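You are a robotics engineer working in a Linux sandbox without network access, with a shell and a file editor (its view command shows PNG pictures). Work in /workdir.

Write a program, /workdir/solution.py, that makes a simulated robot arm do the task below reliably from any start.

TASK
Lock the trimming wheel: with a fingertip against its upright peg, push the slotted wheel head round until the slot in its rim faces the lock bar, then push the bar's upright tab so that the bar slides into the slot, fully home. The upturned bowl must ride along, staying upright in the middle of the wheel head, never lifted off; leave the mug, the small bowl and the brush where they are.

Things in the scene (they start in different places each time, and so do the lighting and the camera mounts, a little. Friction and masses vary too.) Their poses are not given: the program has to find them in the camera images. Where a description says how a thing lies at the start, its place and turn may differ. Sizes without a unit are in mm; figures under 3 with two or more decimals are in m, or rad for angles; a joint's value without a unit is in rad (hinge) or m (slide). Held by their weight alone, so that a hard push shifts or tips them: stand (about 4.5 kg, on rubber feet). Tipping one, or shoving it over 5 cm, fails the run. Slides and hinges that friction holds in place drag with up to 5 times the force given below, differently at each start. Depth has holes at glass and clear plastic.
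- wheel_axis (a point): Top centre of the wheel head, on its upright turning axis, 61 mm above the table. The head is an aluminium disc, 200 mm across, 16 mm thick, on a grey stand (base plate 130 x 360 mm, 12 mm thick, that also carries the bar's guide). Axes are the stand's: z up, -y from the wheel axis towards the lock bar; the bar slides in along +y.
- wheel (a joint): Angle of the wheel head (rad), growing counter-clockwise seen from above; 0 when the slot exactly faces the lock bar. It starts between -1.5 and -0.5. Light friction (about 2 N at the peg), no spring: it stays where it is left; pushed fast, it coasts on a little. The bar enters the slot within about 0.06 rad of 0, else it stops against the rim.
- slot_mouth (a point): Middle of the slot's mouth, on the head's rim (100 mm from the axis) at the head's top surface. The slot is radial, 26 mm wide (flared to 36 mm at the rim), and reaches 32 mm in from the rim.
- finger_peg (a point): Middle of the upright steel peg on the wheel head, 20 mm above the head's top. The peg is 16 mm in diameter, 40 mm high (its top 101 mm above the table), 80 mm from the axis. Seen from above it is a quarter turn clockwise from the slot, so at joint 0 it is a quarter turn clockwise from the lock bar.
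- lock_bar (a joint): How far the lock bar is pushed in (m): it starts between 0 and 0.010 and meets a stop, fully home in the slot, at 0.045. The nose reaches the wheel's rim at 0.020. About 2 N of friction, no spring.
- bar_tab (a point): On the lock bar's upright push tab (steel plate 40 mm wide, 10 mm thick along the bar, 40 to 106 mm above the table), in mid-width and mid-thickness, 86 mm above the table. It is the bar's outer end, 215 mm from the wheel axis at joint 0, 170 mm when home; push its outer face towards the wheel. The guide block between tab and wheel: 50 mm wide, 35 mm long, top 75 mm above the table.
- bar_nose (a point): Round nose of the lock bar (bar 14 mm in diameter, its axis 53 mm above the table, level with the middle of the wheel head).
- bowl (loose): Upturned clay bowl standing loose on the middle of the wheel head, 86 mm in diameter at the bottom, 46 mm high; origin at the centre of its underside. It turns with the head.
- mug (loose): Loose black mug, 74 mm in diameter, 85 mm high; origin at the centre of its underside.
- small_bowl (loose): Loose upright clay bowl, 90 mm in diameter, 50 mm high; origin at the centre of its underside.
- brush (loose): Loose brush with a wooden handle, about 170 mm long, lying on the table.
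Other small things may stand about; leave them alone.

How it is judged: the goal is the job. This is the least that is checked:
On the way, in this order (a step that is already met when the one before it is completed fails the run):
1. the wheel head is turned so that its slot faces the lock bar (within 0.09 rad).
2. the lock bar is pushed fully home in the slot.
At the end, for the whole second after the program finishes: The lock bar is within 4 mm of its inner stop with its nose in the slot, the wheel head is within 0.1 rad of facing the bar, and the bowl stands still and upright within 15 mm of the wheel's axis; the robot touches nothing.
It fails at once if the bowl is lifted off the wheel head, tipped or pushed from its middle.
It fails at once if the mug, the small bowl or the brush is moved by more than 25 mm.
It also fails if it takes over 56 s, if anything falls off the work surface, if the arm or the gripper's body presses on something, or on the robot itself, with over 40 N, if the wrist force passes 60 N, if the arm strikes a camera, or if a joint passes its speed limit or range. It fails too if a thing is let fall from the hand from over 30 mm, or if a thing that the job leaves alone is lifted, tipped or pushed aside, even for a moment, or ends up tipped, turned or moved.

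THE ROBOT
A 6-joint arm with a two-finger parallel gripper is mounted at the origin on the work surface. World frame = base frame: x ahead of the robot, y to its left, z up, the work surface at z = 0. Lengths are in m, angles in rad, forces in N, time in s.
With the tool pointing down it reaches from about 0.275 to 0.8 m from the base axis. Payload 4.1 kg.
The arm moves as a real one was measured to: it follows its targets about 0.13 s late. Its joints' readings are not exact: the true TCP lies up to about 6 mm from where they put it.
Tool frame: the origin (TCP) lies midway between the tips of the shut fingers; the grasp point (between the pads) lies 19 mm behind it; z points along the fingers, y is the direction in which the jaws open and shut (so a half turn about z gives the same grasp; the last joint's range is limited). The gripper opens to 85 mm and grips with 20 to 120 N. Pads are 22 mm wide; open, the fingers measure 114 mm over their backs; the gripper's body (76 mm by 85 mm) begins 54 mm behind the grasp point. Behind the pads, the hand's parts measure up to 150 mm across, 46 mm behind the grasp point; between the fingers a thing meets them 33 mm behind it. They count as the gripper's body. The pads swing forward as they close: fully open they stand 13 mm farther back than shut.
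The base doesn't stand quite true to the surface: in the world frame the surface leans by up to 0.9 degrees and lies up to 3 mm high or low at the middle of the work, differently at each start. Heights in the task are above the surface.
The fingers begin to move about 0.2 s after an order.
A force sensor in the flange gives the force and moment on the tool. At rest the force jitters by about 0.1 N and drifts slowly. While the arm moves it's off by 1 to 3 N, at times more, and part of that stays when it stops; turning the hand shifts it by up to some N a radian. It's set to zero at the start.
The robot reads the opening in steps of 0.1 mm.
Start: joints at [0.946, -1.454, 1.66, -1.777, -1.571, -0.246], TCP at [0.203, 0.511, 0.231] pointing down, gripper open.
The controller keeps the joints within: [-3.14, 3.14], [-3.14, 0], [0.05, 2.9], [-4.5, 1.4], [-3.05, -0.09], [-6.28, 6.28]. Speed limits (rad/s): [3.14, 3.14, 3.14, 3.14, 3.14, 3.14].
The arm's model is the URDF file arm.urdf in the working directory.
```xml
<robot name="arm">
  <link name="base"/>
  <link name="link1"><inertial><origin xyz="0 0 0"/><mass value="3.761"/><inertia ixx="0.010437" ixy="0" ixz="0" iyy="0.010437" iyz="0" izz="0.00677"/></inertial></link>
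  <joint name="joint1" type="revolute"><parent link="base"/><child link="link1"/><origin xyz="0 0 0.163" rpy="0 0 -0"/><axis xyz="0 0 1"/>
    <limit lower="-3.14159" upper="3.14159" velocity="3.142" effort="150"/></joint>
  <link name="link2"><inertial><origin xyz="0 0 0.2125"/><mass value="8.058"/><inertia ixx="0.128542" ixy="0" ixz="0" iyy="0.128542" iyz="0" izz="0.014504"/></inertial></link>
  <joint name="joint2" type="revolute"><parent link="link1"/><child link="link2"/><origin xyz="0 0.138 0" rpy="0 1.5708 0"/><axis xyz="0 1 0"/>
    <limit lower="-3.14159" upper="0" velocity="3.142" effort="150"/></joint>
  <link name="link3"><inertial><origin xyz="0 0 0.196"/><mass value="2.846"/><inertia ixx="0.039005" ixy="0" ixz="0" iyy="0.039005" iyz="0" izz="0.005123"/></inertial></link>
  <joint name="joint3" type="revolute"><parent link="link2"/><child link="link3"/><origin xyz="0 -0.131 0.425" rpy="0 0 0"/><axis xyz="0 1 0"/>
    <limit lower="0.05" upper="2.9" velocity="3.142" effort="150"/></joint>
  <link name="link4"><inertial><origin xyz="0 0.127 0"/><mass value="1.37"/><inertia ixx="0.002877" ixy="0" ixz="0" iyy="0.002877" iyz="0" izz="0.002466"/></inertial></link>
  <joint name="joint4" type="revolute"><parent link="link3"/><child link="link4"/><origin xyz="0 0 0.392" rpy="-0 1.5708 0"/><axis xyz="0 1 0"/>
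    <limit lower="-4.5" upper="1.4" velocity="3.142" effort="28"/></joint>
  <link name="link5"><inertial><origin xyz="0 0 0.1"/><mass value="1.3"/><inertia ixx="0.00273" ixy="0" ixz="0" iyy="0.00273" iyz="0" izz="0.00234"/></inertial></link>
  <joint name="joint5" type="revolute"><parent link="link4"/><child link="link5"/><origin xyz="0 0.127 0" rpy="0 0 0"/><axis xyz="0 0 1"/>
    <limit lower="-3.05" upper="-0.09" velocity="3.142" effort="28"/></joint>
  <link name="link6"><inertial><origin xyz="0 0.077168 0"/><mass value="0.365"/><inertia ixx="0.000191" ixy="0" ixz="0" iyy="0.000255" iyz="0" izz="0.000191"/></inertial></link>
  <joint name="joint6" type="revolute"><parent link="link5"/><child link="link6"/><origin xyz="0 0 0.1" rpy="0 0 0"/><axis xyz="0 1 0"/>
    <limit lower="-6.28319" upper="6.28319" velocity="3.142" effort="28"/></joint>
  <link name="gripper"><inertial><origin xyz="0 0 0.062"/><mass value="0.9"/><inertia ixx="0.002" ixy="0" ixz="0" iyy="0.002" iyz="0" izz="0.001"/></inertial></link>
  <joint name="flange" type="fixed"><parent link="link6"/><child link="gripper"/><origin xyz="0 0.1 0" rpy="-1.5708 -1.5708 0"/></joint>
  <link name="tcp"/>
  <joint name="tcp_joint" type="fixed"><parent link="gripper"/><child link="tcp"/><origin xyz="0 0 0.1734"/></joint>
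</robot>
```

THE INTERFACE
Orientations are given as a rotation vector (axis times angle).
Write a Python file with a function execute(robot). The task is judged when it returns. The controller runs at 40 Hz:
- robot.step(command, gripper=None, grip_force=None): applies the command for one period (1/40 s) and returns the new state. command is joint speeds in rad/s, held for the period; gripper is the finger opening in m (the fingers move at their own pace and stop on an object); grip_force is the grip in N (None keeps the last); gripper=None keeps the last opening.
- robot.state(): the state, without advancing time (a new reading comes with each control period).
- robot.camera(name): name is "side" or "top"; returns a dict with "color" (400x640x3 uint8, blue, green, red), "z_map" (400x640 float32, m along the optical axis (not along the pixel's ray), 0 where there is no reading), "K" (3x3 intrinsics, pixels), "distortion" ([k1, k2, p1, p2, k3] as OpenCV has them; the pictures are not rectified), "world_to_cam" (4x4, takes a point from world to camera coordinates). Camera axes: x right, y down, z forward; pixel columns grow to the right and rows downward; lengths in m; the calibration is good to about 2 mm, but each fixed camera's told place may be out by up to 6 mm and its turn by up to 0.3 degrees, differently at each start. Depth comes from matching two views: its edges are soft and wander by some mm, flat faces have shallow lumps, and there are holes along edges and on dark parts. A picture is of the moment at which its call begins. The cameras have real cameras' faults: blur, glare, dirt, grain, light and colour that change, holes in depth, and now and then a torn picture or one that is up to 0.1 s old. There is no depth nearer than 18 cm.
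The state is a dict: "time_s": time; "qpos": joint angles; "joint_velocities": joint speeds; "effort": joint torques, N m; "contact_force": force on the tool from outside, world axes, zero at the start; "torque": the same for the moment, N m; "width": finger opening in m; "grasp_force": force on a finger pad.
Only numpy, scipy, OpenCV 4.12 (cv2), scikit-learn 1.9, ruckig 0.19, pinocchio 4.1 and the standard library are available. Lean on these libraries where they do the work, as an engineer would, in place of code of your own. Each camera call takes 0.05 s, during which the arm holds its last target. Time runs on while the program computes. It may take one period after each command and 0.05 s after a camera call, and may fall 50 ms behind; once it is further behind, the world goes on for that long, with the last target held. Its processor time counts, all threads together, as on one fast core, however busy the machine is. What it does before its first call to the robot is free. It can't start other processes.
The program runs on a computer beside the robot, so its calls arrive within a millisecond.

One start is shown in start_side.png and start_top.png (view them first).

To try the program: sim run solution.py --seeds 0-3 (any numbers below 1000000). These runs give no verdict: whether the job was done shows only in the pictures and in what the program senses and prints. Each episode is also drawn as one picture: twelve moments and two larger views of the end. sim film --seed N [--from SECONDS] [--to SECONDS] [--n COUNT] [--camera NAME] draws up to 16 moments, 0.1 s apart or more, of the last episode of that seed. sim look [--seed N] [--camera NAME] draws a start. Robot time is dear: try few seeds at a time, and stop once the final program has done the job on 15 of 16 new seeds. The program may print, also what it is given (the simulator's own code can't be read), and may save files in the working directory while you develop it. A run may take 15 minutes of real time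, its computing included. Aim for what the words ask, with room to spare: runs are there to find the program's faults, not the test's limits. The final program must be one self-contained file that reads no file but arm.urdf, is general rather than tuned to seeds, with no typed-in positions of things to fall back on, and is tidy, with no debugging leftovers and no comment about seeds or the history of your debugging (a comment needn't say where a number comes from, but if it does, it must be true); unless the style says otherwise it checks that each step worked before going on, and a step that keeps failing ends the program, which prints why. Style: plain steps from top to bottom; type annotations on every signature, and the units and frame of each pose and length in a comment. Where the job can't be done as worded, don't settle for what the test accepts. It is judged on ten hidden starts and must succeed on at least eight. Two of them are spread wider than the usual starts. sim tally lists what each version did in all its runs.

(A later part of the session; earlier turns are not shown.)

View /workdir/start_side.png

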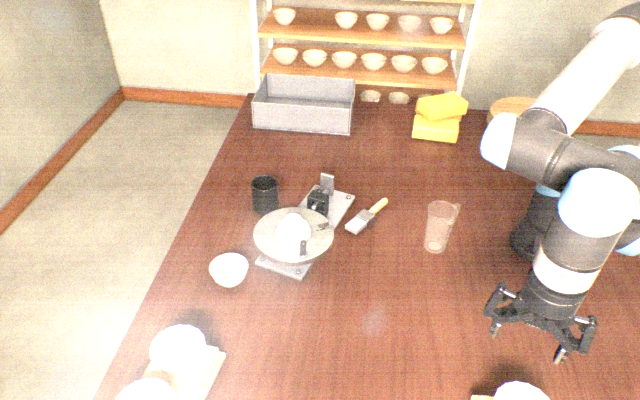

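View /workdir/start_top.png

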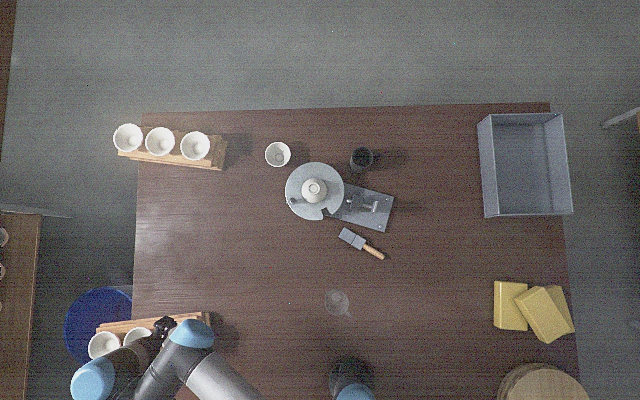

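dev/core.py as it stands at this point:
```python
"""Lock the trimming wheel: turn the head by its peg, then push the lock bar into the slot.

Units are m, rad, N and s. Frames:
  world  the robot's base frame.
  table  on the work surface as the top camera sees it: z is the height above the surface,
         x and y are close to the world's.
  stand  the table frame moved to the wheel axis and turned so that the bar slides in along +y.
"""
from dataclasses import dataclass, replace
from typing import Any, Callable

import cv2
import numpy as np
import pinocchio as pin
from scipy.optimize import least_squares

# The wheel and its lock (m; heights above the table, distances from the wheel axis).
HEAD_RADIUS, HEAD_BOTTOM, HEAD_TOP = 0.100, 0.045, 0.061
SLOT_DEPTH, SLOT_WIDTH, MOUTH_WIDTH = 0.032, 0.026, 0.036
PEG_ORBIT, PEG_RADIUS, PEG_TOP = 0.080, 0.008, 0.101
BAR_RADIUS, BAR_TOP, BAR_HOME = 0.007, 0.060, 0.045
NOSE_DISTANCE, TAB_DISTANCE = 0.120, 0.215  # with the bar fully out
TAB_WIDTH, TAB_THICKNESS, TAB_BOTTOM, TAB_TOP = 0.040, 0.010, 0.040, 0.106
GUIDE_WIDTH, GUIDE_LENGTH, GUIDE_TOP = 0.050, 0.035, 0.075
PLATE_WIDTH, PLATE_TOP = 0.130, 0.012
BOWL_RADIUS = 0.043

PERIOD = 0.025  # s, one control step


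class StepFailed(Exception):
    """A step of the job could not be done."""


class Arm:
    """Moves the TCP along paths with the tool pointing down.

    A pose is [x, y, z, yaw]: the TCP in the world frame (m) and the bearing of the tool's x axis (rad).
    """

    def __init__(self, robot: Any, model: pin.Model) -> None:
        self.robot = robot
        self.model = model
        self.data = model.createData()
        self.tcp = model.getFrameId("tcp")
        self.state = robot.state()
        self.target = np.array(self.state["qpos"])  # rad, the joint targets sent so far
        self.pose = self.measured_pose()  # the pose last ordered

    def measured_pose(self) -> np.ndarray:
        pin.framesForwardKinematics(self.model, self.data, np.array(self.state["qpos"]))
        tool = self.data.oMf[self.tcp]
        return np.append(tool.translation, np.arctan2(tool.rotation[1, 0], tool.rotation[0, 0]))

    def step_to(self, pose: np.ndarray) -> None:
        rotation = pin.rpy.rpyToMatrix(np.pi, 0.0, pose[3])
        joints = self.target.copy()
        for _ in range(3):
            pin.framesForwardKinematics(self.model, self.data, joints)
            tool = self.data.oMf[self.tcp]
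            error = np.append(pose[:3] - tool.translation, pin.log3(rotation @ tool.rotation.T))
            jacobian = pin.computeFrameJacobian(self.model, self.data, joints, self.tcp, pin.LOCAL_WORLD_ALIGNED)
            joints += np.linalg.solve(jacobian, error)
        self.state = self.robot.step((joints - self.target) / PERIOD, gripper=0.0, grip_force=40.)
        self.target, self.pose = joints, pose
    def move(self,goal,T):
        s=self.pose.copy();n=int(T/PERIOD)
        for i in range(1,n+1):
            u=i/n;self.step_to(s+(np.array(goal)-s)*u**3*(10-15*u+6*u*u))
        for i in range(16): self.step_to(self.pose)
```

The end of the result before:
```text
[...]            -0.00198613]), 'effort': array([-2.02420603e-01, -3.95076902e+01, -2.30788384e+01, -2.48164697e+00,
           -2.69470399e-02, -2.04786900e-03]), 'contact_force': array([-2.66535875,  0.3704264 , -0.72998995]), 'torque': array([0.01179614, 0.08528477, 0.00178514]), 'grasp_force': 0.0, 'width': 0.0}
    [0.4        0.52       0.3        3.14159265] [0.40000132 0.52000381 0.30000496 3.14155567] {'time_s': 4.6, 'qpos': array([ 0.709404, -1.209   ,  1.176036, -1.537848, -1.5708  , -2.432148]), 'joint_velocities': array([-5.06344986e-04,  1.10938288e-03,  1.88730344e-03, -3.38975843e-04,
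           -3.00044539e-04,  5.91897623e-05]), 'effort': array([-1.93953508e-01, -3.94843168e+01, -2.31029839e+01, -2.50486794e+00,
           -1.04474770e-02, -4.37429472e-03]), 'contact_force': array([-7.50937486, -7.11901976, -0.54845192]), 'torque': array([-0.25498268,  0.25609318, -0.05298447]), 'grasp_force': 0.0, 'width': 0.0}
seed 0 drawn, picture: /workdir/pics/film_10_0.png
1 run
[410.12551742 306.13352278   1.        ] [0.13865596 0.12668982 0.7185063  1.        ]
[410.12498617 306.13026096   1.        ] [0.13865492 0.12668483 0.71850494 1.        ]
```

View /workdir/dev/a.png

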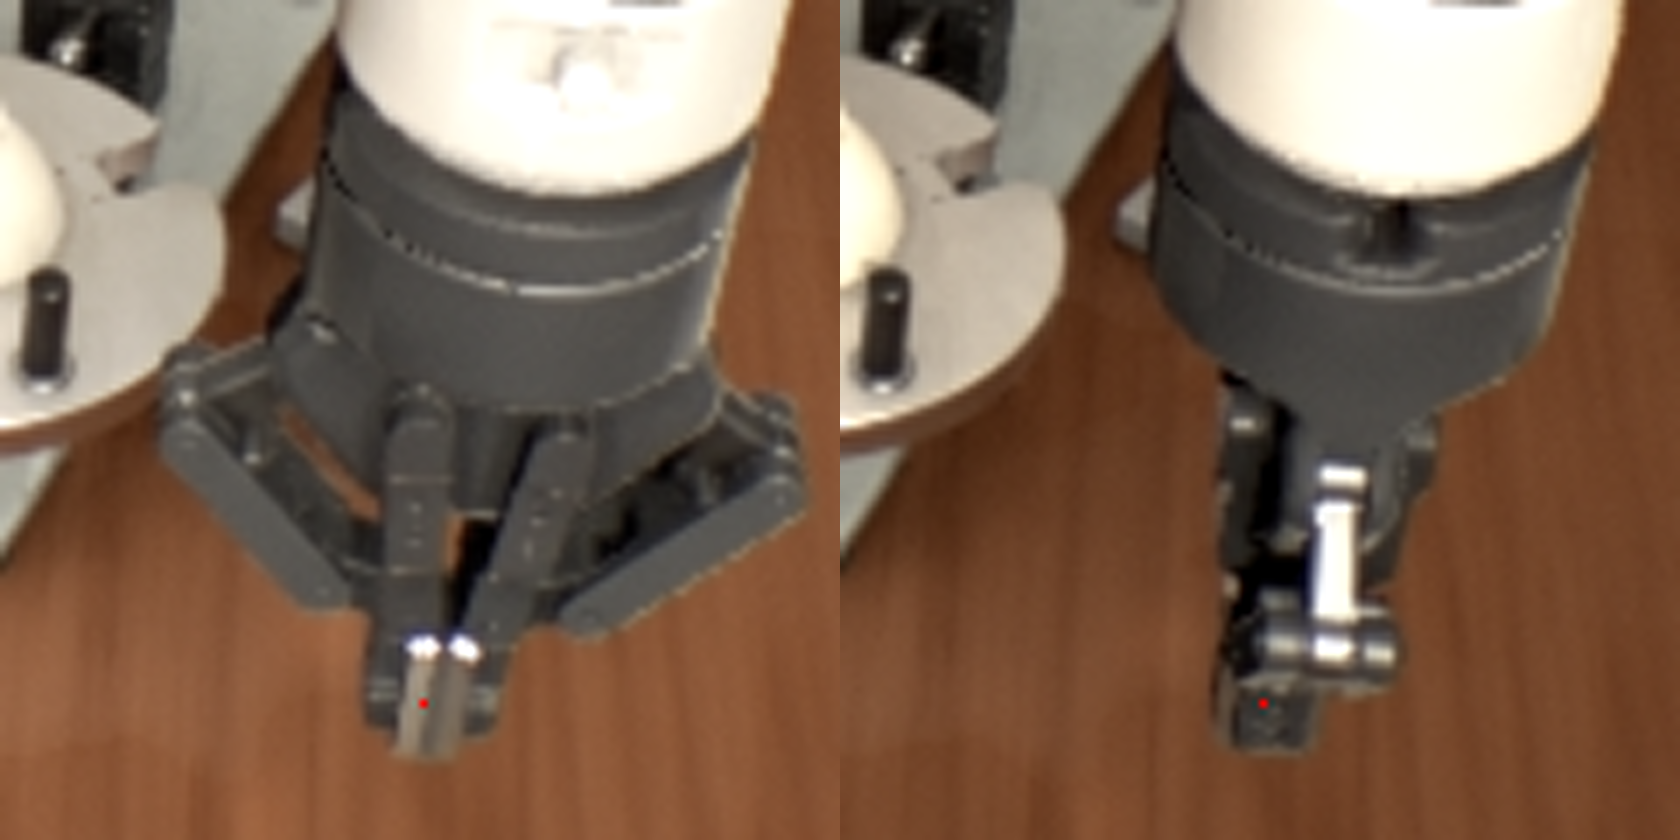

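```bash
cd /workdir/dev; sed -n '1,/^PERIOD/p' core.py > vis.py; cat >> vis.py <<'E'
class StepFailed(Exception): pass
GUIDE_DISTANCE=0.145
@dataclass(frozen=True)
class Wheel:
    x: float
    y: float
    heading: float
    angle: float
    bar: float

@dataclass(frozen=True)
class View:
    eye: np.ndarray
    slope: np.ndarray
    height: np.ndarray
    surface: np.ndarray
    def points(self):
        return self.eye[:2] + self.slope*(self.height-self.eye[2])[...,None]

def take_view(frames):
    depth=np.ma.median(np.ma.masked_equal([f['z_map'] for f in frames],0),axis=0).filled(np.nan)
    f=frames[0]
    rows,cols=np.indices(depth.shape,dtype=np.float32)
    flat=cv2.undistortPoints(np.dstack([cols,rows]).reshape(-1,1,2),f['K'],np.asarray(f['distortion'])).reshape(*depth.shape,2)
    T=np.linalg.inv(f['world_to_cam'])
    rays=np.dstack([flat,np.ones(depth.shape)])@T[:3,:3].T
    P=T[:3,3]+rays*depth[...,None]
    reach=np.hypot(P[...,0],P[...,1])
    p=P[(reach>.3)&(reach<.8)&(abs(P[...,1])<P[...,0])&(abs(P[...,2])<.025)][::5]
    A=np.c_[p[:,:2],np.ones(len(p))]
    w=least_squares(lambda w:A@w-p[:,2],np.zeros(3),jac=lambda w:A,loss='cauchy',f_scale=.003).x
    n=np.array([-w[0],-w[1],1.]);n/=np.linalg.norm(n)
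    S=np.eye(4);S[:3,:3]=pin.Quaternion.FromTwoVectors(np.array([0,0,1.]),n).matrix();S[2,3]=w[2]
    rays=rays@S[:3,:3];eye=(T[:3,3]-S[:3,3])@S[:3,:3]
    return View(eye,rays[...,:2]/rays[...,2:],eye[2]+rays[...,2]*depth,S)

def box(x,y,w,l): return np.maximum(abs(x)-w/2,abs(y)-l/2)
LEVELS=np.array([.106,.101,.094,.088,.081,.075,.068,.061,.053,.045,.012])
def render(w,eye,slope,dpeg=0,dg=0,edge=.0035):
    c,s=np.cos(w.heading),np.sin(w.heading)
    R=np.array([[c,-s],[s,c]]);o=(eye[:2]-[w.x,w.y])@R;sl=slope@R
    sx,sy=sl[...,0].astype(np.float32),sl[...,1].astype(np.float32)
    ca,sa=float(np.cos(w.angle)),float(np.sin(w.angle))
    cp,sp=float(np.cos(w.angle+dpeg)),float(np.sin(w.angle+dpeg))
    h=np.zeros(sx.shape,np.float32);cov=h.copy()
    for z in LEVELS:
        x=float(o[0])+sx*float(z-eye[2]);y=float(o[1])+sy*float(z-eye[2])
        if z<=PLATE_TOP: d=[box(x,y+.08,PLATE_WIDTH,.36)]
        else:
            d=[box(x,y+float(TAB_DISTANCE-w.bar),TAB_WIDTH,TAB_THICKNESS)]
            if HEAD_TOP<z<=PEG_TOP: d.append(np.hypot(x+PEG_ORBIT*cp,y+PEG_ORBIT*sp)-PEG_RADIUS)
            if z<=GUIDE_TOP: d.append(box(x,y+float(GUIDE_DISTANCE+dg),GUIDE_WIDTH,GUIDE_LENGTH))
            if z<=HEAD_TOP:
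                along=x*sa-y*ca;across=x*ca+y*sa
                half=np.interp(along,[.09,.1],[SLOT_WIDTH/2,MOUTH_WIDTH/2])
                d.append(np.maximum(np.hypot(x,y)-HEAD_RADIUS,np.minimum(half-abs(across),along-(HEAD_RADIUS-SLOT_DEPTH))))
                d.append(box(x,y+float((TAB_DISTANCE+NOSE_DISTANCE)/2-w.bar),2*BAR_RADIUS,TAB_DISTANCE-NOSE_DISTANCE))
        occ=np.maximum(cov,np.clip(.5-np.minimum.reduce(d)/edge,0,1))
        h+=(occ-cov)*float(z);cov=occ
    return h

def find_head(v):
    cell=.005;P=v.points();m=abs(v.height-HEAD_TOP)<.008
    g=np.arange(-.9,.9+cell/2,cell)
    H=(np.histogram2d(P[m][:,0],P[m][:,1],[g,g])[0]>0).astype(np.float32)
    r=np.hypot(*np.mgrid[-25:26,-25:26])*cell
    ring=(r>.055)&(r<HEAD_RADIUS);out=(r>HEAD_RADIUS+.005)&(r<.125)
    sc=cv2.filter2D(H,-1,ring/ring.sum()-out/out.sum());i,j=np.unravel_index(sc.argmax(),sc.shape)
    return g[i]+cell/2,g[j]+cell/2,sc.max()

def coarse(v):
    x,y,sc=find_head(v)
    r=np.linalg.norm(v.points()-[x,y],axis=-1)
    w=Wheel(x,y,0,0,0.005)
    def best(c,m,st):
        sl,h=v.slope[m][::st],v.height[m][::st]
        return min(c,key=lambda w:np.minimum(abs(render(w,v.eye,sl)-h),.02).sum())
    A=np.arange(-np.pi,np.pi,.08)
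    w=best([replace(w,heading=a) for a in A],(r>.11)&(r<.23),7)
    w=best([replace(w,angle=a) for a in A],(r>.06)&(r<.1),1)
    w=best([replace(w,bar=a) for a in np.arange(0,.05,.005)],(r>.16)&(r<.23),2)
    return w,sc
def fine(v,w,extra=True,show=False):
    P=v.eye[:2]+v.slope*(HEAD_TOP-v.eye[2])-[w.x,w.y];c,s=np.cos(w.heading),np.sin(w.heading);Q=P@np.array([[c,-s],[s,c]])
    r=np.linalg.norm(P,axis=-1)
    m=((r>.06)&(r<.112)|(box(Q[...,0],Q[...,1]+.17,.075,.14)<0))&np.isfinite(v.height)
    u,t,du,dt=cv2.boundingRect(m.astype(np.uint8));sl=np.s_[t-3:t+dt+3,u-3:u+du+3]
    m=m[sl];S=v.slope[sl];h=v.height[sl]
    def img(p):
        e=p[5:] if extra else (0,0,.8)
        return cv2.GaussianBlur(render(Wheel(*p[:5]),v.eye,S,e[0],e[1]),(7,7),e[2])
    p0=np.array([w.x,w.y,w.heading,w.angle,w.bar]+([0,0,.8] if extra else []));sc=np.array([.001,.001,.01,.01,.001,.01,.001,.1][:len(p0)])
    R=least_squares(lambda q:(img(p0+(q-100)*sc)-h)[m].astype(float),np.full(len(p0),100.),diff_step=.002,loss='soft_l1',f_scale=.005,xtol=1e-4,max_nfev=15)
    p=p0+(R.x-100)*sc
    return p,np.sqrt(np.mean(R.fun**2)),np.where(m,img(p)-h,0)
if __name__=='__main__':
    import pickle,time
    np.set_printoptions(precision=4,suppress=True,linewidth=160);ims=[]
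    for s in range(8):
        d=pickle.load(open(f's{s}.pkl','rb'))
        t=time.time();v=take_view(d['top']);t1=time.time();w,sc=coarse(v);t2=time.time();p,e,im=fine(v,w);print(s,'%.2f'%sc,p,'%.4f'%e,np.diff([t,t1,t2,time.time()]))
        p2=fine(v,w,False)[0];print('   joint',p2-p[:5])
        ims.append(cv2.resize(np.clip(128+im*5000,0,255).astype(np.uint8),(480,360),interpolation=cv2.INTER_NEAREST))
        v2=take_view(d['side']);q,e,im=fine(v2,Wheel(*p[:5]));
        a=v.surface@[p[0],p[1],.061,1];b=v2.surface@[q[0],q[1],.061,1];print('   side ',(b-a)[:3]*1e3,q[2:]-p[2:],'z',a[2],b[2],'%.4f'%e)
    cv2.imwrite('a.png',np.vstack([np.hstack(ims[:4]),np.hstack(ims[4:])]))
E
OMP_NUM_THREADS=1 python vis.py
```

View /workdir/dev/a.png

```text
0 0.88 [ 0.5355  0.1142 -0.3399 -0.6618  0.0106 -0.0218  0.0011  0.8714] 0.0042 [0.1994 0.2174 0.1783]
   joint [ 0.0001 -0.0002 -0.0011 -0.0082  0.0001]
   side  [-5.8227 -0.1058 -5.7393] [-0.002   0.0184  0.0045  0.0077 -0.0015  0.2602] z 0.0652184972824092 0.059479206982531146 0.0074
1 0.89 [ 0.6155  0.1636  0.314  -1.1912  0.0052  0.0296  0.0029  0.8633] 0.0048 [0.208 0.215 0.157]
   joint [-0.     -0.0005  0.0006 -0.0009  0.0004]
   side  [  3.7139 -14.9391  -7.0918] [ 0.0038 -0.0094  0.0134 -0.0221 -0.0014  0.386 ] z 0.06115765316674906 0.05406581151978815 0.0107
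2 0.88 [ 0.5398  0.0199 -0.2871 -0.9053  0.0095 -0.0173  0.001   0.8796] 0.0044 [0.1993 0.2    0.1529]
   joint [ 0.     -0.0002 -0.0006 -0.0054  0.0002]
   side  [  3.4293   3.1219 -10.3985] [-0.0159 -0.035   0.0117  0.0756 -0.003   0.2833] z 0.06691767481868278 0.056519158140752146 0.0064
3 0.90 [ 0.5367  0.0545  0.063  -1.4242  0.0025  0.0041  0.003   0.8628] 0.0048 [0.1639 0.1896 0.1832]
   joint [ 0.     -0.0004  0.0001  0.001   0.0004]
   side  [-1.3782  3.377   6.2402] [-0.003  -0.0015  0.0045 -0.0141 -0.004   0.2763] z 0.055045681407682144 0.061285836708383994 0.0067
4 0.91 [ 0.6663  0.0399 -0.3075 -0.9012  0.0034  0.0198  0.0011  0.8486] 0.0046 [0.1885 0.1873 0.1924]
   joint [-0.0001 -0.0002  0.0006  0.002   0.0003]
   side  [3.0177 2.3094 0.3299] [ 0.0142  0.0159  0.0055 -0.026  -0.0024  0.235 ] z 0.05762615873427644 0.057956073513216785 0.0073
5 0.90 [ 0.6751  0.0614 -0.1543 -1.4501  0.003   0.015   0.0012  0.8795] 0.0040 [0.1898 0.1975 0.2006]
   joint [-0.0001 -0.0002  0.0002  0.0013  0.0002]
   side  [0.9913 2.4369 3.9225] [ 0.0016  0.0126  0.0023 -0.0245 -0.0007  0.2953] z 0.054999349870787084 0.05892182031821312 0.0061
6 0.89 [ 0.5766 -0.0257 -0.0895 -0.5164  0.0064 -0.0048  0.003   0.8565] 0.0048 [0.1896 0.2335 0.2783]
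   joint [ 0.     -0.0004 -0.0003 -0.0033  0.0004]
   side  [0.4748 6.2173 0.1989] [-0.0006 -0.0252  0.0062 -0.0012 -0.0065  0.4027] z 0.06561219731696746 0.06581112269812621 0.0091
7 0.89 [ 0.6255  0.1065 -0.1913 -1.2147  0.0104 -0.0014  0.0006  0.9036] 0.0045 [0.1953 0.2126 0.2203]
   joint [-0.     -0.0001  0.0001 -0.001   0.0001]
   side  [3.8228 2.9271 0.5673] [-0.005   0.0055  0.0053 -0.0106 -0.0029  0.2322] z 0.06204382218262389 0.062611132246657 0.0074
```

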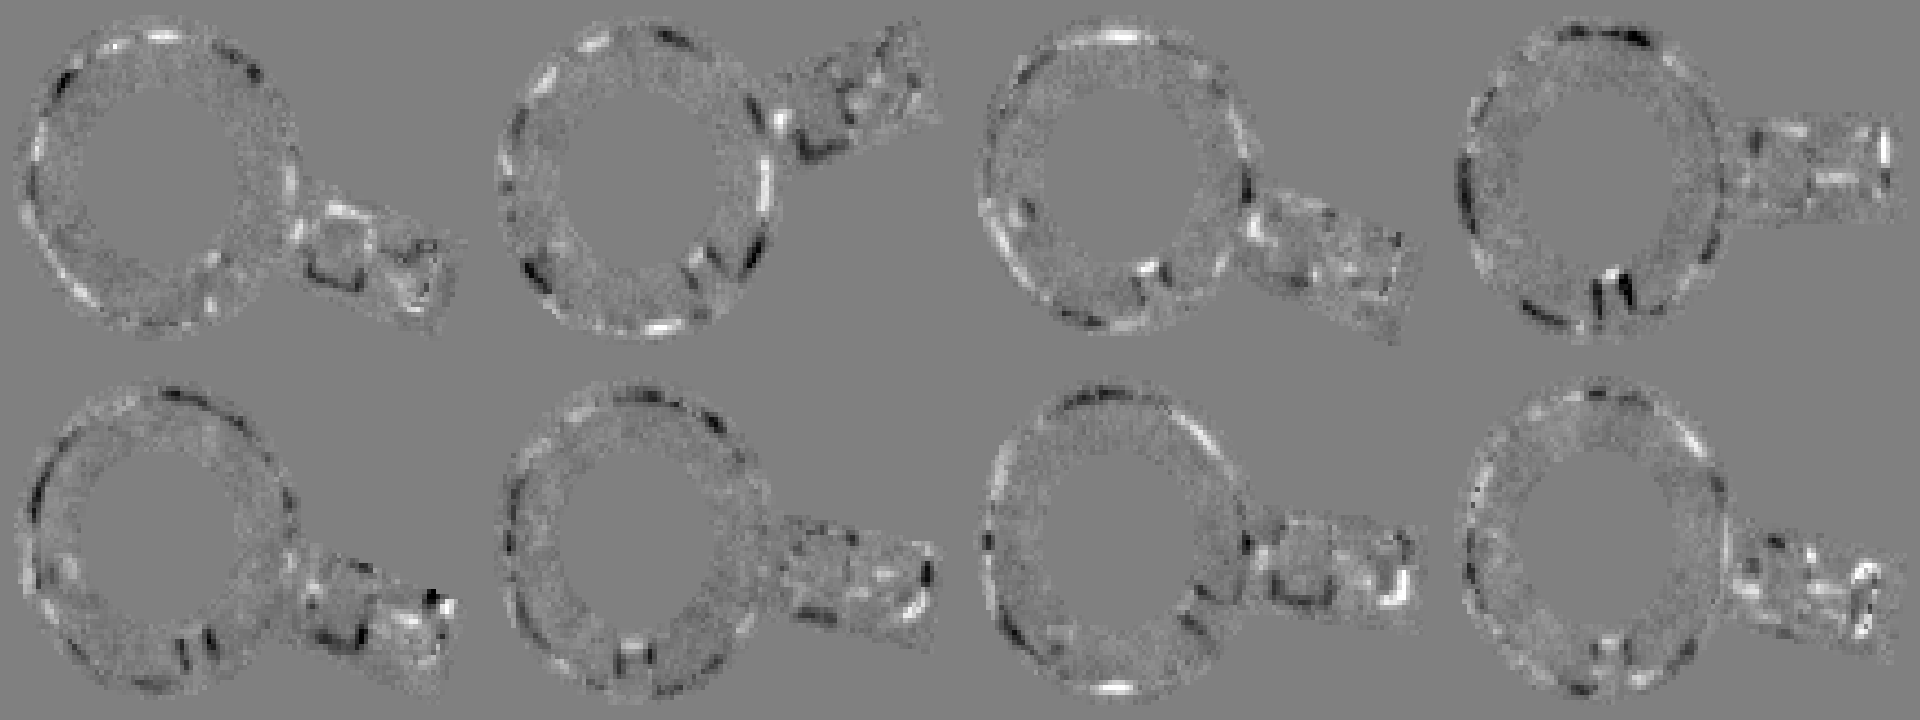

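```bash
cd /workdir; cat > solution.py <<'E'
"""Lock the trimming wheel: turn the head by its peg, then push the lock bar into the slot.

The wheel is found by fitting a model of it to the top camera's depth. The first push stops short;
where the wheel then stands shows how far the hand is from where the camera puts it, and the later
pushes allow for that. The bar is pushed until the wrist feels its stop.

Units are m, rad, N and s. Frames:
  world  the robot's base frame.
  table  the world frame laid on the work surface as the top camera sees it; z is the height above it.
  stand  the table frame moved to the wheel axis and turned so that the bar slides in along +y.
A hand pose is [x, y, z, yaw]: the TCP (m) and the bearing of the tool's x axis (rad), tool pointing down.
"""
from dataclasses import astuple, dataclass, replace
from typing import Any, Callable

import cv2
import numpy as np
import pinocchio as pin
from ruckig import InputParameter, Ruckig, Trajectory
from scipy.optimize import least_squares

# The wheel and its lock (m). Tops and bottoms are above the table, distances from the wheel axis.
HEAD_RADIUS, HEAD_BOTTOM, HEAD_TOP = 0.100, 0.045, 0.061
SLOT_DEPTH, SLOT_WIDTH, MOUTH_WIDTH, FLARE_DEPTH = 0.032, 0.026, 0.036, 0.010
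PEG_DISTANCE, PEG_RADIUS, PEG_TOP = 0.080, 0.008, 0.101
BAR_WIDTH, BAR_AT_RIM, BAR_HOME = 0.014, 0.020, 0.045
NOSE_DISTANCE, TAB_DISTANCE = 0.120, 0.215  # with the bar fully out
TAB_WIDTH, TAB_THICKNESS, TAB_TOP = 0.040, 0.010, 0.106
GUIDE_WIDTH, GUIDE_LENGTH, GUIDE_TOP, GUIDE_DISTANCE = 0.050, 0.035, 0.075, 0.147
PLATE_WIDTH, PLATE_LENGTH, PLATE_TOP, PLATE_DISTANCE = 0.130, 0.360, 0.012, 0.080
BOWL_ZONE = 0.060  # radius about the axis that the bowl may cover
BOWL_MAX_OFFSET = 0.015

# Seeing.
FRAMES_PER_LOOK = 7
SLICE_HEIGHTS = (TAB_TOP, PEG_TOP, 0.094, 0.088, 0.081, GUIDE_TOP, 0.068, HEAD_TOP, 0.053, HEAD_BOTTOM)  # m, table
PIXEL_SIZE = 0.0035  # m, about one pixel of the top camera at the wheel
DEPTH_BLUR = 0.87  # pixels
MAX_FIT_ERROR = 0.010  # m, rms difference in height between model and picture

# Moving. The pushing face is the flat side of the two fingertips, square to the tool's x axis.
PERIOD = 0.025  # s
MAX_JOINT_SPEED = 2.8  # rad/s
FINGER_GAP = 0.006  # m; widens the pushing face, yet is too narrow for the peg to sink into
FACE_OFFSET = 0.011  # m, from the TCP to the pushing face
PUSH_HEIGHT, HOVER_HEIGHT, TRAVEL_HEIGHT = 0.079, 0.125, 0.210  # m, TCP above the table
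APPROACH_GAP, RELEASE_GAP = 0.022, 0.008  # m, from the face to the peg or tab before and after a push
ASIDE_RADIUS, ASIDE_BEARING = 0.42, 0.55  # m from the base axis, rad left of the wheel: out of the camera's way
TRAVEL_SPEED, NEAR_SPEED, PEG_SPEED, BAR_SPEED, CREEP_SPEED = 0.45, 0.07, 0.035, 0.015, 0.005  # m/s
CREEP_ZONE = 0.008  # m, crept through on either side of where the bar's stop is expected
TRAVEL_FORCE, LANDING_FORCE, PEG_FORCE, BAR_FORCE = 25.0, 10.0, 25.0, 18.0  # N; a move stops at this change
STOP_FORCE = 6.0  # N, rise above the bar's sliding drag that marks its stop

# Deciding.
STOP_SHORT = 0.2  # rad, by how much the first push stops short
ANGLE_TOLERANCE = 0.03  # rad
HOME_TOLERANCE = 0.004  # m
LOOK_TRIES, TURN_TRIES, BAR_TRIES = 3, 4, 2


class StepFailed(Exception):
    """A step of the job could not be done."""


@dataclass(frozen=True)
class Wheel:
    """Where the stand is and how its two joints are set."""

    x: float  # m, wheel axis in the table frame
    y: float
    heading: float  # rad, turn of the stand frame in the table frame
    angle: float  # rad, wheel joint, 0 when the slot faces the bar
    bar: float  # m, lock bar joint


@dataclass(frozen=True)
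class View:
    """A depth picture in the table frame."""

    eye: np.ndarray  # m, the camera's place
    slopes: np.ndarray  # per pixel, its ray's change in x and y per unit of z
    heights: np.ndarray  # m, per pixel, NaN where there is no reading
    table_to_world: np.ndarray  # 4x4, m

    def points(self, height: np.ndarray | float) -> np.ndarray:
        """x and y (m, table frame) at which each pixel's ray is at the given height (m)."""
        return self.eye[:2] + self.slopes * np.expand_dims(height - self.eye[2], -1)


@dataclass(frozen=True)
class Scene:
    """What one look shows."""

    wheel: Wheel
    bowl_offset: float  # m, from the wheel axis to the bowl's middle
    table_to_world: np.ndarray  # 4x4, m

    def to_world(self, pose: np.ndarray) -> np.ndarray:
        """A hand pose in the stand frame, as a hand pose in the world frame."""
        xy = rotation_2d(self.wheel.heading) @ pose[:2] + (self.wheel.x, self.wheel.y)
        x, y, z, _ = self.table_to_world @ np.array([*xy, pose[2], 1.0])
        # The surface the camera sees and the nominal one at z = 0 are each some mm out: take their mean.
        return np.array([x, y, (z + pose[2]) / 2, pose[3] + self.wheel.heading])


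def rotation_2d(angle: float) -> np.ndarray:
    """The 2x2 matrix of a counter-clockwise turn (rad)."""
    return np.array([[np.cos(angle), -np.sin(angle)], [np.sin(angle), np.cos(angle)]])


def require(condition: bool, reason: str) -> None:
    """End the job with this reason unless the condition holds."""
    if not condition:
        raise StepFailed(reason)


# ---------------------------------------------------------------- seeing


def fit_surface(points: np.ndarray) -> np.ndarray:
    """The table-to-world transform (4x4, m) from points of the scene (m, world frame)."""
    x, y, z = np.moveaxis(points, -1, 0)
    reach = np.hypot(x, y)
    ground = points[(reach > 0.3) & (reach < 0.8) & (np.abs(y) < x) & (np.abs(z) < 0.025)][::5]
    require(len(ground) > 500, "the work surface is not visible")
    design = np.column_stack([ground[:, :2], np.ones(len(ground))])
    plane = least_squares(lambda p: design @ p - ground[:, 2], np.zeros(3), loss="cauchy", f_scale=0.003).x
    lean = pin.Quaternion.FromTwoVectors(np.array([0.0, 0.0, 1.0]), np.array([-plane[0], -plane[1], 1.0]))
    return pin.SE3(lean.matrix(), np.array([0.0, 0.0, plane[2]])).homogeneous


def take_view(robot: Any) -> View:
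    """The median of several top pictures, which removes grain, stray holes and torn frames."""
    frames = [robot.camera("top") for _ in range(FRAMES_PER_LOOK)]
    depth = np.ma.median(np.ma.masked_equal([frame["z_map"] for frame in frames], 0), axis=0).filled(np.nan)
    rows, columns = np.indices(depth.shape, dtype=np.float32)
    pixels = np.dstack([columns, rows]).reshape(-1, 1, 2)
    ideal = cv2.undistortPoints(pixels, frames[0]["K"], np.asarray(frames[0]["distortion"]))
    rays = np.dstack([ideal.reshape(*depth.shape, 2), np.ones(depth.shape)])  # camera frame, z = 1

    camera_to_world = np.linalg.inv(frames[0]["world_to_cam"])
    table_to_world = fit_surface(camera_to_world[:3, 3] + (rays * depth[..., None]) @ camera_to_world[:3, :3].T)
    camera_to_table = np.linalg.solve(table_to_world, camera_to_world)
    eye, rays = camera_to_table[:3, 3], rays @ camera_to_table[:3, :3].T
    return View(eye, rays[..., :2] / rays[..., 2:], eye[2] + rays[..., 2] * depth, table_to_world)


def box_distance(x: np.ndarray, y: np.ndarray, width: float, length: float) -> np.ndarray:
    """Signed distance (m, negative inside) to a rectangle centred on the origin."""
    return np.maximum(np.abs(x) - width / 2, np.abs(y) - length / 2)


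def slice_distance(wheel: Wheel, x: np.ndarray, y: np.ndarray, z: float) -> np.ndarray:
    """Signed distance (m, negative inside) from points (m, stand frame) to the model's slice at height z."""
    if z <= PLATE_TOP:
        return box_distance(x, y + PLATE_DISTANCE, PLATE_WIDTH, PLATE_LENGTH)
    cos, sin = np.cos(wheel.angle), np.sin(wheel.angle)
    parts = [box_distance(x, y + TAB_DISTANCE - wheel.bar, TAB_WIDTH, TAB_THICKNESS)]
    if HEAD_TOP < z <= PEG_TOP:
        parts.append(np.hypot(x + PEG_DISTANCE * cos, y + PEG_DISTANCE * sin) - PEG_RADIUS)
    if z <= GUIDE_TOP:
        parts.append(box_distance(x, y + GUIDE_DISTANCE, GUIDE_WIDTH, GUIDE_LENGTH))
    if z <= HEAD_TOP:
        inward, across = HEAD_RADIUS - (x * sin - y * cos), x * cos + y * sin  # from the slot's mouth
        slot_width = np.interp(inward, (0.0, FLARE_DEPTH), (MOUTH_WIDTH, SLOT_WIDTH))
        in_slot = np.minimum(slot_width / 2 - np.abs(across), SLOT_DEPTH - inward)
        parts.append(np.maximum(np.hypot(x, y) - HEAD_RADIUS, in_slot))
        bar_middle = (TAB_DISTANCE + NOSE_DISTANCE) / 2 - wheel.bar
        parts.append(box_distance(x, y + bar_middle, BAR_WIDTH, TAB_DISTANCE - NOSE_DISTANCE))
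    return np.minimum.reduce(parts)


def model_heights(wheel: Wheel, eye: np.ndarray, slopes: np.ndarray) -> np.ndarray:
    """Heights (m) at which rays from the eye (table frame) meet the model, with edges one pixel soft."""
    turn = rotation_2d(wheel.heading)
    eye_x, eye_y = (eye[:2] - (wheel.x, wheel.y)) @ turn
    slope_x, slope_y = np.moveaxis(slopes @ turn, -1, 0)
    heights, covered = np.zeros(slope_x.shape), np.zeros(slope_x.shape)
    for z in (*SLICE_HEIGHTS, PLATE_TOP):
        distance = slice_distance(wheel, eye_x + slope_x * (z - eye[2]), eye_y + slope_y * (z - eye[2]), z)
        newly_covered = np.clip(0.5 - distance / PIXEL_SIZE, covered, 1.0) - covered
        heights += newly_covered * z
        covered += newly_covered
    return heights


def find_axis(view: View) -> np.ndarray:
    """Rough x and y (m, table frame) of the wheel axis: the middle of a free-standing ring at the head's height."""
    cell = 0.005  # m
    edges = np.arange(-0.9, 0.9, cell)
    level = view.points(view.heights)[np.abs(view.heights - HEAD_TOP) < 0.008]
    occupied = (np.histogram2d(*level.T, bins=(edges, edges))[0] > 0).astype(np.float32)
    radius = np.hypot(*np.mgrid[-25:26, -25:26]) * cell
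    ring = (radius > BOWL_ZONE) & (radius < HEAD_RADIUS)
    surround = (radius > HEAD_RADIUS + cell) & (radius < HEAD_RADIUS + 5 * cell)
    score = cv2.filter2D(occupied, -1, ring / ring.sum() - surround / surround.sum())
    require(score.max() > 0.5, "the wheel head is not visible")
    return edges[list(np.unravel_index(score.argmax(), score.shape))] + cell / 2


def search_wheel(view: View) -> Wheel:
    """A rough fit: the axis first, then heading, wheel angle and bar, each over its whole range."""
    axis = find_axis(view)
    radius = np.linalg.norm(view.points(view.heights) - axis, axis=-1)
    whole_turn = np.arange(-np.pi, np.pi, 0.08)
    wheel = Wheel(axis[0], axis[1], heading=0.0, angle=0.0, bar=0.0)
    for name, values, inner, outer, stride in (  # each judged on a ring (m) of every stride-th pixel
        ("heading", whole_turn, HEAD_RADIUS + 0.01, TAB_DISTANCE + 0.015, 5),
        ("angle", whole_turn, BOWL_ZONE, HEAD_RADIUS, 1),
        ("bar", np.linspace(0.0, BAR_HOME, 10), GUIDE_DISTANCE, TAB_DISTANCE + 0.015, 2),
    ):
        ring = (radius > inner) & (radius < outer)
        slopes, heights = view.slopes[ring][::stride], view.heights[ring][::stride]
        candidates = [replace(wheel, **{name: value}) for value in values]
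        misfit = [np.minimum(np.abs(model_heights(c, view.eye, slopes) - heights), 0.02).sum() for c in candidates]
        wheel = candidates[int(np.argmin(misfit))]
    return wheel


def refine_wheel(view: View, rough: Wheel) -> Wheel:
    """Fit all five figures at once to the pixels on the head's rim and the lock."""
    x, y = np.moveaxis((view.points(HEAD_TOP) - (rough.x, rough.y)) @ rotation_2d(rough.heading), -1, 0)
    on_rim = (np.hypot(x, y) > BOWL_ZONE) & (np.hypot(x, y) < HEAD_RADIUS + 0.012)
    on_lock = (np.abs(x) < GUIDE_WIDTH / 2 + 0.012) & (y < -HEAD_RADIUS) & (y > -TAB_DISTANCE - 0.025)
    used = (on_rim | on_lock) & np.isfinite(view.heights)
    left, top, width, height = cv2.boundingRect(used.astype(np.uint8))
    window = np.s_[max(top - 3, 0):top + height + 3, max(left - 3, 0):left + width + 3]

    def residuals(figures: np.ndarray) -> np.ndarray:
        sharp = model_heights(Wheel(*figures), view.eye, view.slopes[window])
        return (cv2.GaussianBlur(sharp, (7, 7), DEPTH_BLUR) - view.heights[window])[used[window]]

    fit = least_squares(residuals, astuple(rough), x_scale=(0.1, 0.1, 1.0, 1.0, 0.1),
                        loss="soft_l1", f_scale=0.005, ftol=1e-4, max_nfev=15)
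    error = np.sqrt(np.mean(fit.fun ** 2))
    require(error < MAX_FIT_ERROR, f"the wheel's model misses the picture by {error * 1000:.0f} mm")
    return Wheel(*fit.x)


def find_bowl_offset(view: View, wheel: Wheel) -> float:
    """Distance (m) from the wheel axis to the middle of the bowl's upper half; infinite if there is no bowl."""
    offsets = view.points(view.heights)[view.heights > HEAD_TOP + 0.023] - (wheel.x, wheel.y)
    bowl = offsets[np.linalg.norm(offsets, axis=1) < BOWL_ZONE]
    return float(np.linalg.norm(bowl.mean(axis=0))) if len(bowl) > 50 else np.inf


def look(robot: Any) -> Scene:
    """Find the wheel, its lock and the bowl. The arm must be still and out of the top camera's way."""
    for _ in range(LOOK_TRIES):
        try:
            view = take_view(robot)
            wheel = refine_wheel(view, search_wheel(view))
        except StepFailed as failure:
            print(f"Poor look: {failure}.")
            continue
        scene = Scene(wheel, find_bowl_offset(view, wheel), view.table_to_world)
        print(f"Seen: wheel {wheel.angle:+.3f} rad, bar {wheel.bar * 1000:.1f} mm, "
              f"bowl {scene.bowl_offset * 1000:.1f} mm off the axis.")
        return scene
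    raise StepFailed("the wheel could not be found in the top camera")


# ---------------------------------------------------------------- moving


def progress_profile(length: float, speed: float) -> np.ndarray:
    """Share of a path (0 to 1) covered after each period of a smooth move over a length (m) at a speed (m/s)."""
    move = InputParameter(1)
    move.current_position, move.target_position = [0.0], [length]
    move.max_velocity, move.max_acceleration, move.max_jerk = [speed], [min(1.2, 4 * speed)], [8.0]
    trajectory = Trajectory(1)
    Ruckig(1).calculate(move, trajectory)
    times = np.arange(PERIOD, trajectory.duration + PERIOD, PERIOD)
    return np.array([trajectory.at_time(t)[0][0] for t in times]) / length


class Arm:
    """Moves the hand through hand poses in the world frame, watching the wrist force."""

    def __init__(self, robot: Any, model: pin.Model) -> None:
        self.robot = robot
        self.model = model
        self.data = model.createData()
        self.tcp = model.getFrameId("tcp")
        self.states = [robot.state()]
        self.joints = np.array(self.states[-1]["qpos"])  # rad, the joint targets last ordered
        self.pose = self.measured_pose()  # the hand pose last ordered

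    def measured_pose(self) -> np.ndarray:
        """The hand pose (world frame) that the joint readings give."""
        pin.framesForwardKinematics(self.model, self.data, np.array(self.states[-1]["qpos"]))
        tool = self.data.oMf[self.tcp]
        return np.append(tool.translation, np.arctan2(tool.rotation[1, 0], tool.rotation[0, 0]))

    def force(self, periods: int) -> np.ndarray:
        """Force on the tool (N, world axes), averaged over the last few periods."""
        return np.mean([state["contact_force"] for state in self.states[-periods:]], axis=0)

    def step_to(self, pose: np.ndarray) -> None:
        """Order a nearby hand pose (world frame) for one period."""
        rotation = pin.rpy.rpyToMatrix(np.pi, 0.0, pose[3])
        joints = self.joints.copy()
        for _ in range(3):
            jacobian = pin.computeFrameJacobian(self.model, self.data, joints, self.tcp, pin.LOCAL_WORLD_ALIGNED)
            pin.framesForwardKinematics(self.model, self.data, joints)
            tool = self.data.oMf[self.tcp]
            error = np.append(pose[:3] - tool.translation, pin.log3(rotation @ tool.rotation.T))
            joints += np.linalg.solve(jacobian, error)
        speeds = (joints - self.joints) / PERIOD
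        in_range = np.all((joints > self.model.lowerPositionLimit) & (joints < self.model.upperPositionLimit))
        require(in_range and np.abs(speeds).max() < MAX_JOINT_SPEED, "the hand's path leaves the arm's reach")
        self.states.append(self.robot.step(speeds, gripper=FINGER_GAP))
        self.joints, self.pose = joints, pose

    def settle(self) -> None:
        """Wait until the arm, which runs late, has caught up with its target."""
        for _ in range(10):
            self.step_to(self.pose)

    def follow(self, path: Callable[[float], np.ndarray], length: float, speed: float, max_force: float) -> bool:
        """Follow hand poses (world frame) from path(0) to path(1), a length (m) apart, at a speed (m/s).

        Stops and returns False once the force differs from that at the outset by max_force (N).
        """
        # A half turn gives the same hand, so take the nearer of the two.
        half_turns = np.array([0.0, 0.0, 0.0, np.pi * np.round((self.pose[3] - path(0.0)[3]) / np.pi)])
        outset = self.force(4)
        for share in progress_profile(max(length, 1e-4), speed):
            self.step_to(path(share) + half_turns)
            if np.linalg.norm(self.force(2) - outset) > max_force:
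                return False
        return True

    def move(self, goal: np.ndarray, speed: float, max_force: float = np.inf) -> bool:
        """Go straight to a hand pose (world frame); speed, max_force and the result are as for follow."""
        start, change = self.pose, goal - self.pose
        change[3] = (change[3] + np.pi / 2) % np.pi - np.pi / 2
        length = max(np.linalg.norm(change[:3]), 0.35 * abs(change[3]))  # a radian of yaw counts as 0.35 m
        return self.follow(lambda share: start + share * change, length, speed, max_force)


def at_height(pose: np.ndarray, z: float) -> np.ndarray:
    """The same hand pose at another z (m)."""
    return np.array([pose[0], pose[1], z, pose[3]])


def come_down(arm: Arm, pose: np.ndarray) -> bool:
    """Travel over a hand pose (world frame) and come straight down to it; False if something is in the way."""
    for height in (TRAVEL_HEIGHT, HOVER_HEIGHT):
        require(arm.move(at_height(pose, height), TRAVEL_SPEED, TRAVEL_FORCE), "the hand met an obstacle")
    landed = arm.move(pose, NEAR_SPEED, LANDING_FORCE)
    if landed:
        arm.settle()
    return landed


def stand_aside(arm: Arm, scene: Scene) -> None:
    """Rise straight up and move out of the top camera's way."""
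    arm.move(at_height(arm.pose, TRAVEL_HEIGHT), TRAVEL_SPEED)
    bearing = np.arctan2(scene.wheel.y, scene.wheel.x) + ASIDE_BEARING
    aside = np.array([ASIDE_RADIUS * np.cos(bearing), ASIDE_RADIUS * np.sin(bearing), TRAVEL_HEIGHT, arm.pose[3]])
    require(arm.move(aside, TRAVEL_SPEED, TRAVEL_FORCE), "the hand met an obstacle")


# ---------------------------------------------------------------- the job
# hand_error (m) is how much farther along the stand's +y the hand goes than the camera's view would have it.


def peg_pose(angle: float, sense: float, hand_error: float) -> np.ndarray:
    """Hand pose (stand frame) against the peg at a wheel angle, turning it counter-clockwise (+1) or clockwise (-1).

    Within STOP_SHORT of the goal the face stays square to the stand's y axis, so that there only
    the hand's error along that axis affects the wheel's angle.
    """
    face_turn = angle - np.clip(angle, -STOP_SHORT, STOP_SHORT)
    peg = rotation_2d(angle) @ (-PEG_DISTANCE, 0.0)
    x, y = peg + rotation_2d(face_turn) @ (0.0, sense * (PEG_RADIUS + FACE_OFFSET))
    return np.array([x, y - hand_error, PUSH_HEIGHT, face_turn + np.pi / 2])


def tab_pose(bar: float, hand_error: float) -> np.ndarray:
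    """Hand pose (stand frame) against the tab's outer face with the bar pushed in this far (m)."""
    y = bar - TAB_DISTANCE - TAB_THICKNESS / 2 - FACE_OFFSET
    return np.array([0.0, y - hand_error, PUSH_HEIGHT, np.pi / 2])


def push_peg(arm: Arm, scene: Scene, goal: float, hand_error: float) -> bool:
    """Push the peg round to a wheel angle (rad) and let go; False if the hand could not finish the push."""
    sense = np.sign(goal - scene.wheel.angle)

    def pose_at(angle: float) -> np.ndarray:
        return scene.to_world(peg_pose(angle, sense, hand_error))

    start = scene.wheel.angle - sense * APPROACH_GAP / PEG_DISTANCE
    if not come_down(arm, pose_at(start)):
        return False
    arc = abs(goal - start) * PEG_DISTANCE
    finished = arm.follow(lambda share: pose_at(start + share * (goal - start)), arc, PEG_SPEED, PEG_FORCE)
    if finished:
        arm.settle()
    backward = np.array([np.cos(arm.pose[3]), np.sin(arm.pose[3]), 0.0, 0.0])
    backward *= np.sign(backward[:2] @ (pose_at(start - sense * 0.1) - arm.pose)[:2])
    arm.move(arm.pose + RELEASE_GAP * backward, NEAR_SPEED)
    return finished


def align_slot(robot: Any, arm: Arm, scene: Scene, hand_error: float | None) -> tuple[Scene, float]:
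    """Push and look until the slot faces the bar. Returns the last look and the hand's error (None: not yet known)."""
    for _ in range(TURN_TRIES):
        if abs(scene.wheel.angle) < ANGLE_TOLERANCE:
            break
        stop_short = hand_error is None and scene.wheel.angle < -STOP_SHORT
        goal = -STOP_SHORT if stop_short else 0.0
        finished = push_peg(arm, scene, goal, hand_error or 0.0)
        stand_aside(arm, scene)
        scene = look(robot)
        if finished:
            hand_error = (hand_error or 0.0) + PEG_DISTANCE * (np.sin(goal) - np.sin(scene.wheel.angle))
            print(f"Pushed the peg to {goal:+.2f} rad; the hand is off by {hand_error * 1000:+.1f} mm.")
            require(abs(hand_error) < APPROACH_GAP, "the wheel did not follow the fingertip")
        else:
            print("The push on the peg was blocked.")
    require(abs(scene.wheel.angle) < ANGLE_TOLERANCE, f"the slot stays {scene.wheel.angle:+.3f} rad off the bar")
    return scene, hand_error or 0.0


def push_bar(arm: Arm, scene: Scene, hand_error: float) -> bool:
    """Push the tab inwards and let go; True if the bar met a stop about where its home is."""

    def pose_at(bar: float) -> np.ndarray:
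        return scene.to_world(tab_pose(bar, hand_error))

    if not come_down(arm, pose_at(scene.wheel.bar - APPROACH_GAP)):
        return False
    slid = arm.move(pose_at(BAR_HOME - CREEP_ZONE), BAR_SPEED, BAR_FORCE)
    stopped = slid and not arm.move(pose_at(BAR_HOME + CREEP_ZONE), CREEP_SPEED, STOP_FORCE)
    inward = (pose_at(BAR_HOME) - pose_at(0.0)) / BAR_HOME
    reached = (arm.measured_pose() - pose_at(0.0))[:3] @ inward[:3]
    print(f"Pushed the bar to {reached * 1000:.1f} mm: {'at its stop' if stopped else 'not at its stop'}.")
    arm.move(arm.pose - RELEASE_GAP * inward, NEAR_SPEED)
    return stopped


def lock_wheel(robot: Any, arm: Arm) -> None:
    """The whole job; raises StepFailed if a step keeps failing."""
    # 1. Find the wheel.
    scene = look(robot)

    # 2. Turn the slot to face the bar.
    scene, hand_error = align_slot(robot, arm, scene, None)

    # 3. Push the bar home, until both the wrist and the camera say that it is.
    for _ in range(BAR_TRIES):
        if scene.wheel.bar < BAR_AT_RIM + HOME_TOLERANCE:  # the wheel is still free to turn
            scene, hand_error = align_slot(robot, arm, scene, hand_error)
        felt_stop = push_bar(arm, scene, hand_error)
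        stand_aside(arm, scene)
        scene = look(robot)
        if felt_stop and scene.wheel.bar > BAR_HOME - HOME_TOLERANCE:
            break
    else:
        raise StepFailed(f"the bar could not be confirmed home (seen at {scene.wheel.bar * 1000:.1f} mm)")

    # 4. Check that the bowl rode along.
    require(scene.bowl_offset < BOWL_MAX_OFFSET, "the bowl is not in the middle of the wheel head")


def execute(robot: Any) -> None:
    """Lock the wheel, or lift the hand clear and print why that could not be done."""
    arm = Arm(robot, pin.buildModelFromUrdf("arm.urdf"))
    try:
        lock_wheel(robot, arm)
        print("The wheel is locked.")
    except StepFailed as failure:
        print(f"Giving up: {failure}.")
        arm.move(at_height(arm.pose, TRAVEL_HEIGHT), NEAR_SPEED)
E
cat > dev/tail.py <<'E'

_ex=execute
def execute(robot):
    import pickle,glob
    class P:
        log=[];pics=[]
        def state(s): return robot.state()
        def step(s,*a,**k):
            r=robot.step(*a,**k);s.log.append(r);return r
        def camera(s,n):
            c=robot.camera(n);s.pics.append((len(s.log),c));return c
    p=P()
    try: _ex(p)
    finally:
        n=len(glob.glob('/workdir/dev/log_*.pkl'));print('log',n)
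        pickle.dump((p.log,p.pics),open(f'/workdir/dev/log_{n}.pkl','wb'))
E
cat > dev/off.py <<'E'
import sys,pickle,time,itertools;sys.path.insert(0,'/workdir')
import solution as S
for s in range(8):
    it=itertools.cycle(pickle.load(open(f'/workdir/dev/s{s}.pkl','rb'))['top'])
    class R: camera=staticmethod(lambda n:next(it))
    t=time.time();sc=S.look(R);print([round(float(x),4) for x in S.astuple(sc.wheel)],round(time.time()-t,2))
print(len(S.progress_profile(.1,.035)),S.progress_profile(1e-4,.07),S.progress_profile(.3,.45)[-3:])
E
OMP_NUM_THREADS=1 python dev/off.py
```

```text
Seen: wheel -0.666 rad, bar 10.2 mm, bowl 5.3 mm off the axis.
[0.5358, 0.1144, -0.3413, -0.6665, 0.0102] 0.79
Seen: wheel -1.189 rad, bar 5.4 mm, bowl 12.9 mm off the axis.
[0.6155, 0.1634, 0.3137, -1.1885, 0.0054] 0.66
Seen: wheel -0.908 rad, bar 9.2 mm, bowl 3.0 mm off the axis.
[0.5399, 0.02, -0.2868, -0.9081, 0.0092] 0.66
Seen: wheel -1.421 rad, bar 2.5 mm, bowl 2.3 mm off the axis.
[0.5367, 0.0544, 0.0625, -1.4213, 0.0025] 0.61
Seen: wheel -0.899 rad, bar 3.3 mm, bowl 3.5 mm off the axis.
[0.6662, 0.04, -0.3061, -0.8987, 0.0033] 0.72
Seen: wheel -1.444 rad, bar 2.8 mm, bowl 11.1 mm off the axis.
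[0.6751, 0.0616, -0.1555, -1.4445, 0.0028] 0.59
Seen: wheel -0.518 rad, bar 6.5 mm, bowl 13.6 mm off the axis.
[0.5767, -0.0259, -0.0901, -0.5184, 0.0065] 0.74
Seen: wheel -1.213 rad, bar 10.2 mm, bowl 13.7 mm off the axis.
[0.6255, 0.1069, -0.1909, -1.2129, 0.0102] 0.65
125 [0.2007368  0.82682269 1.        ] [0.9996785  0.99997942 1.        ]
```

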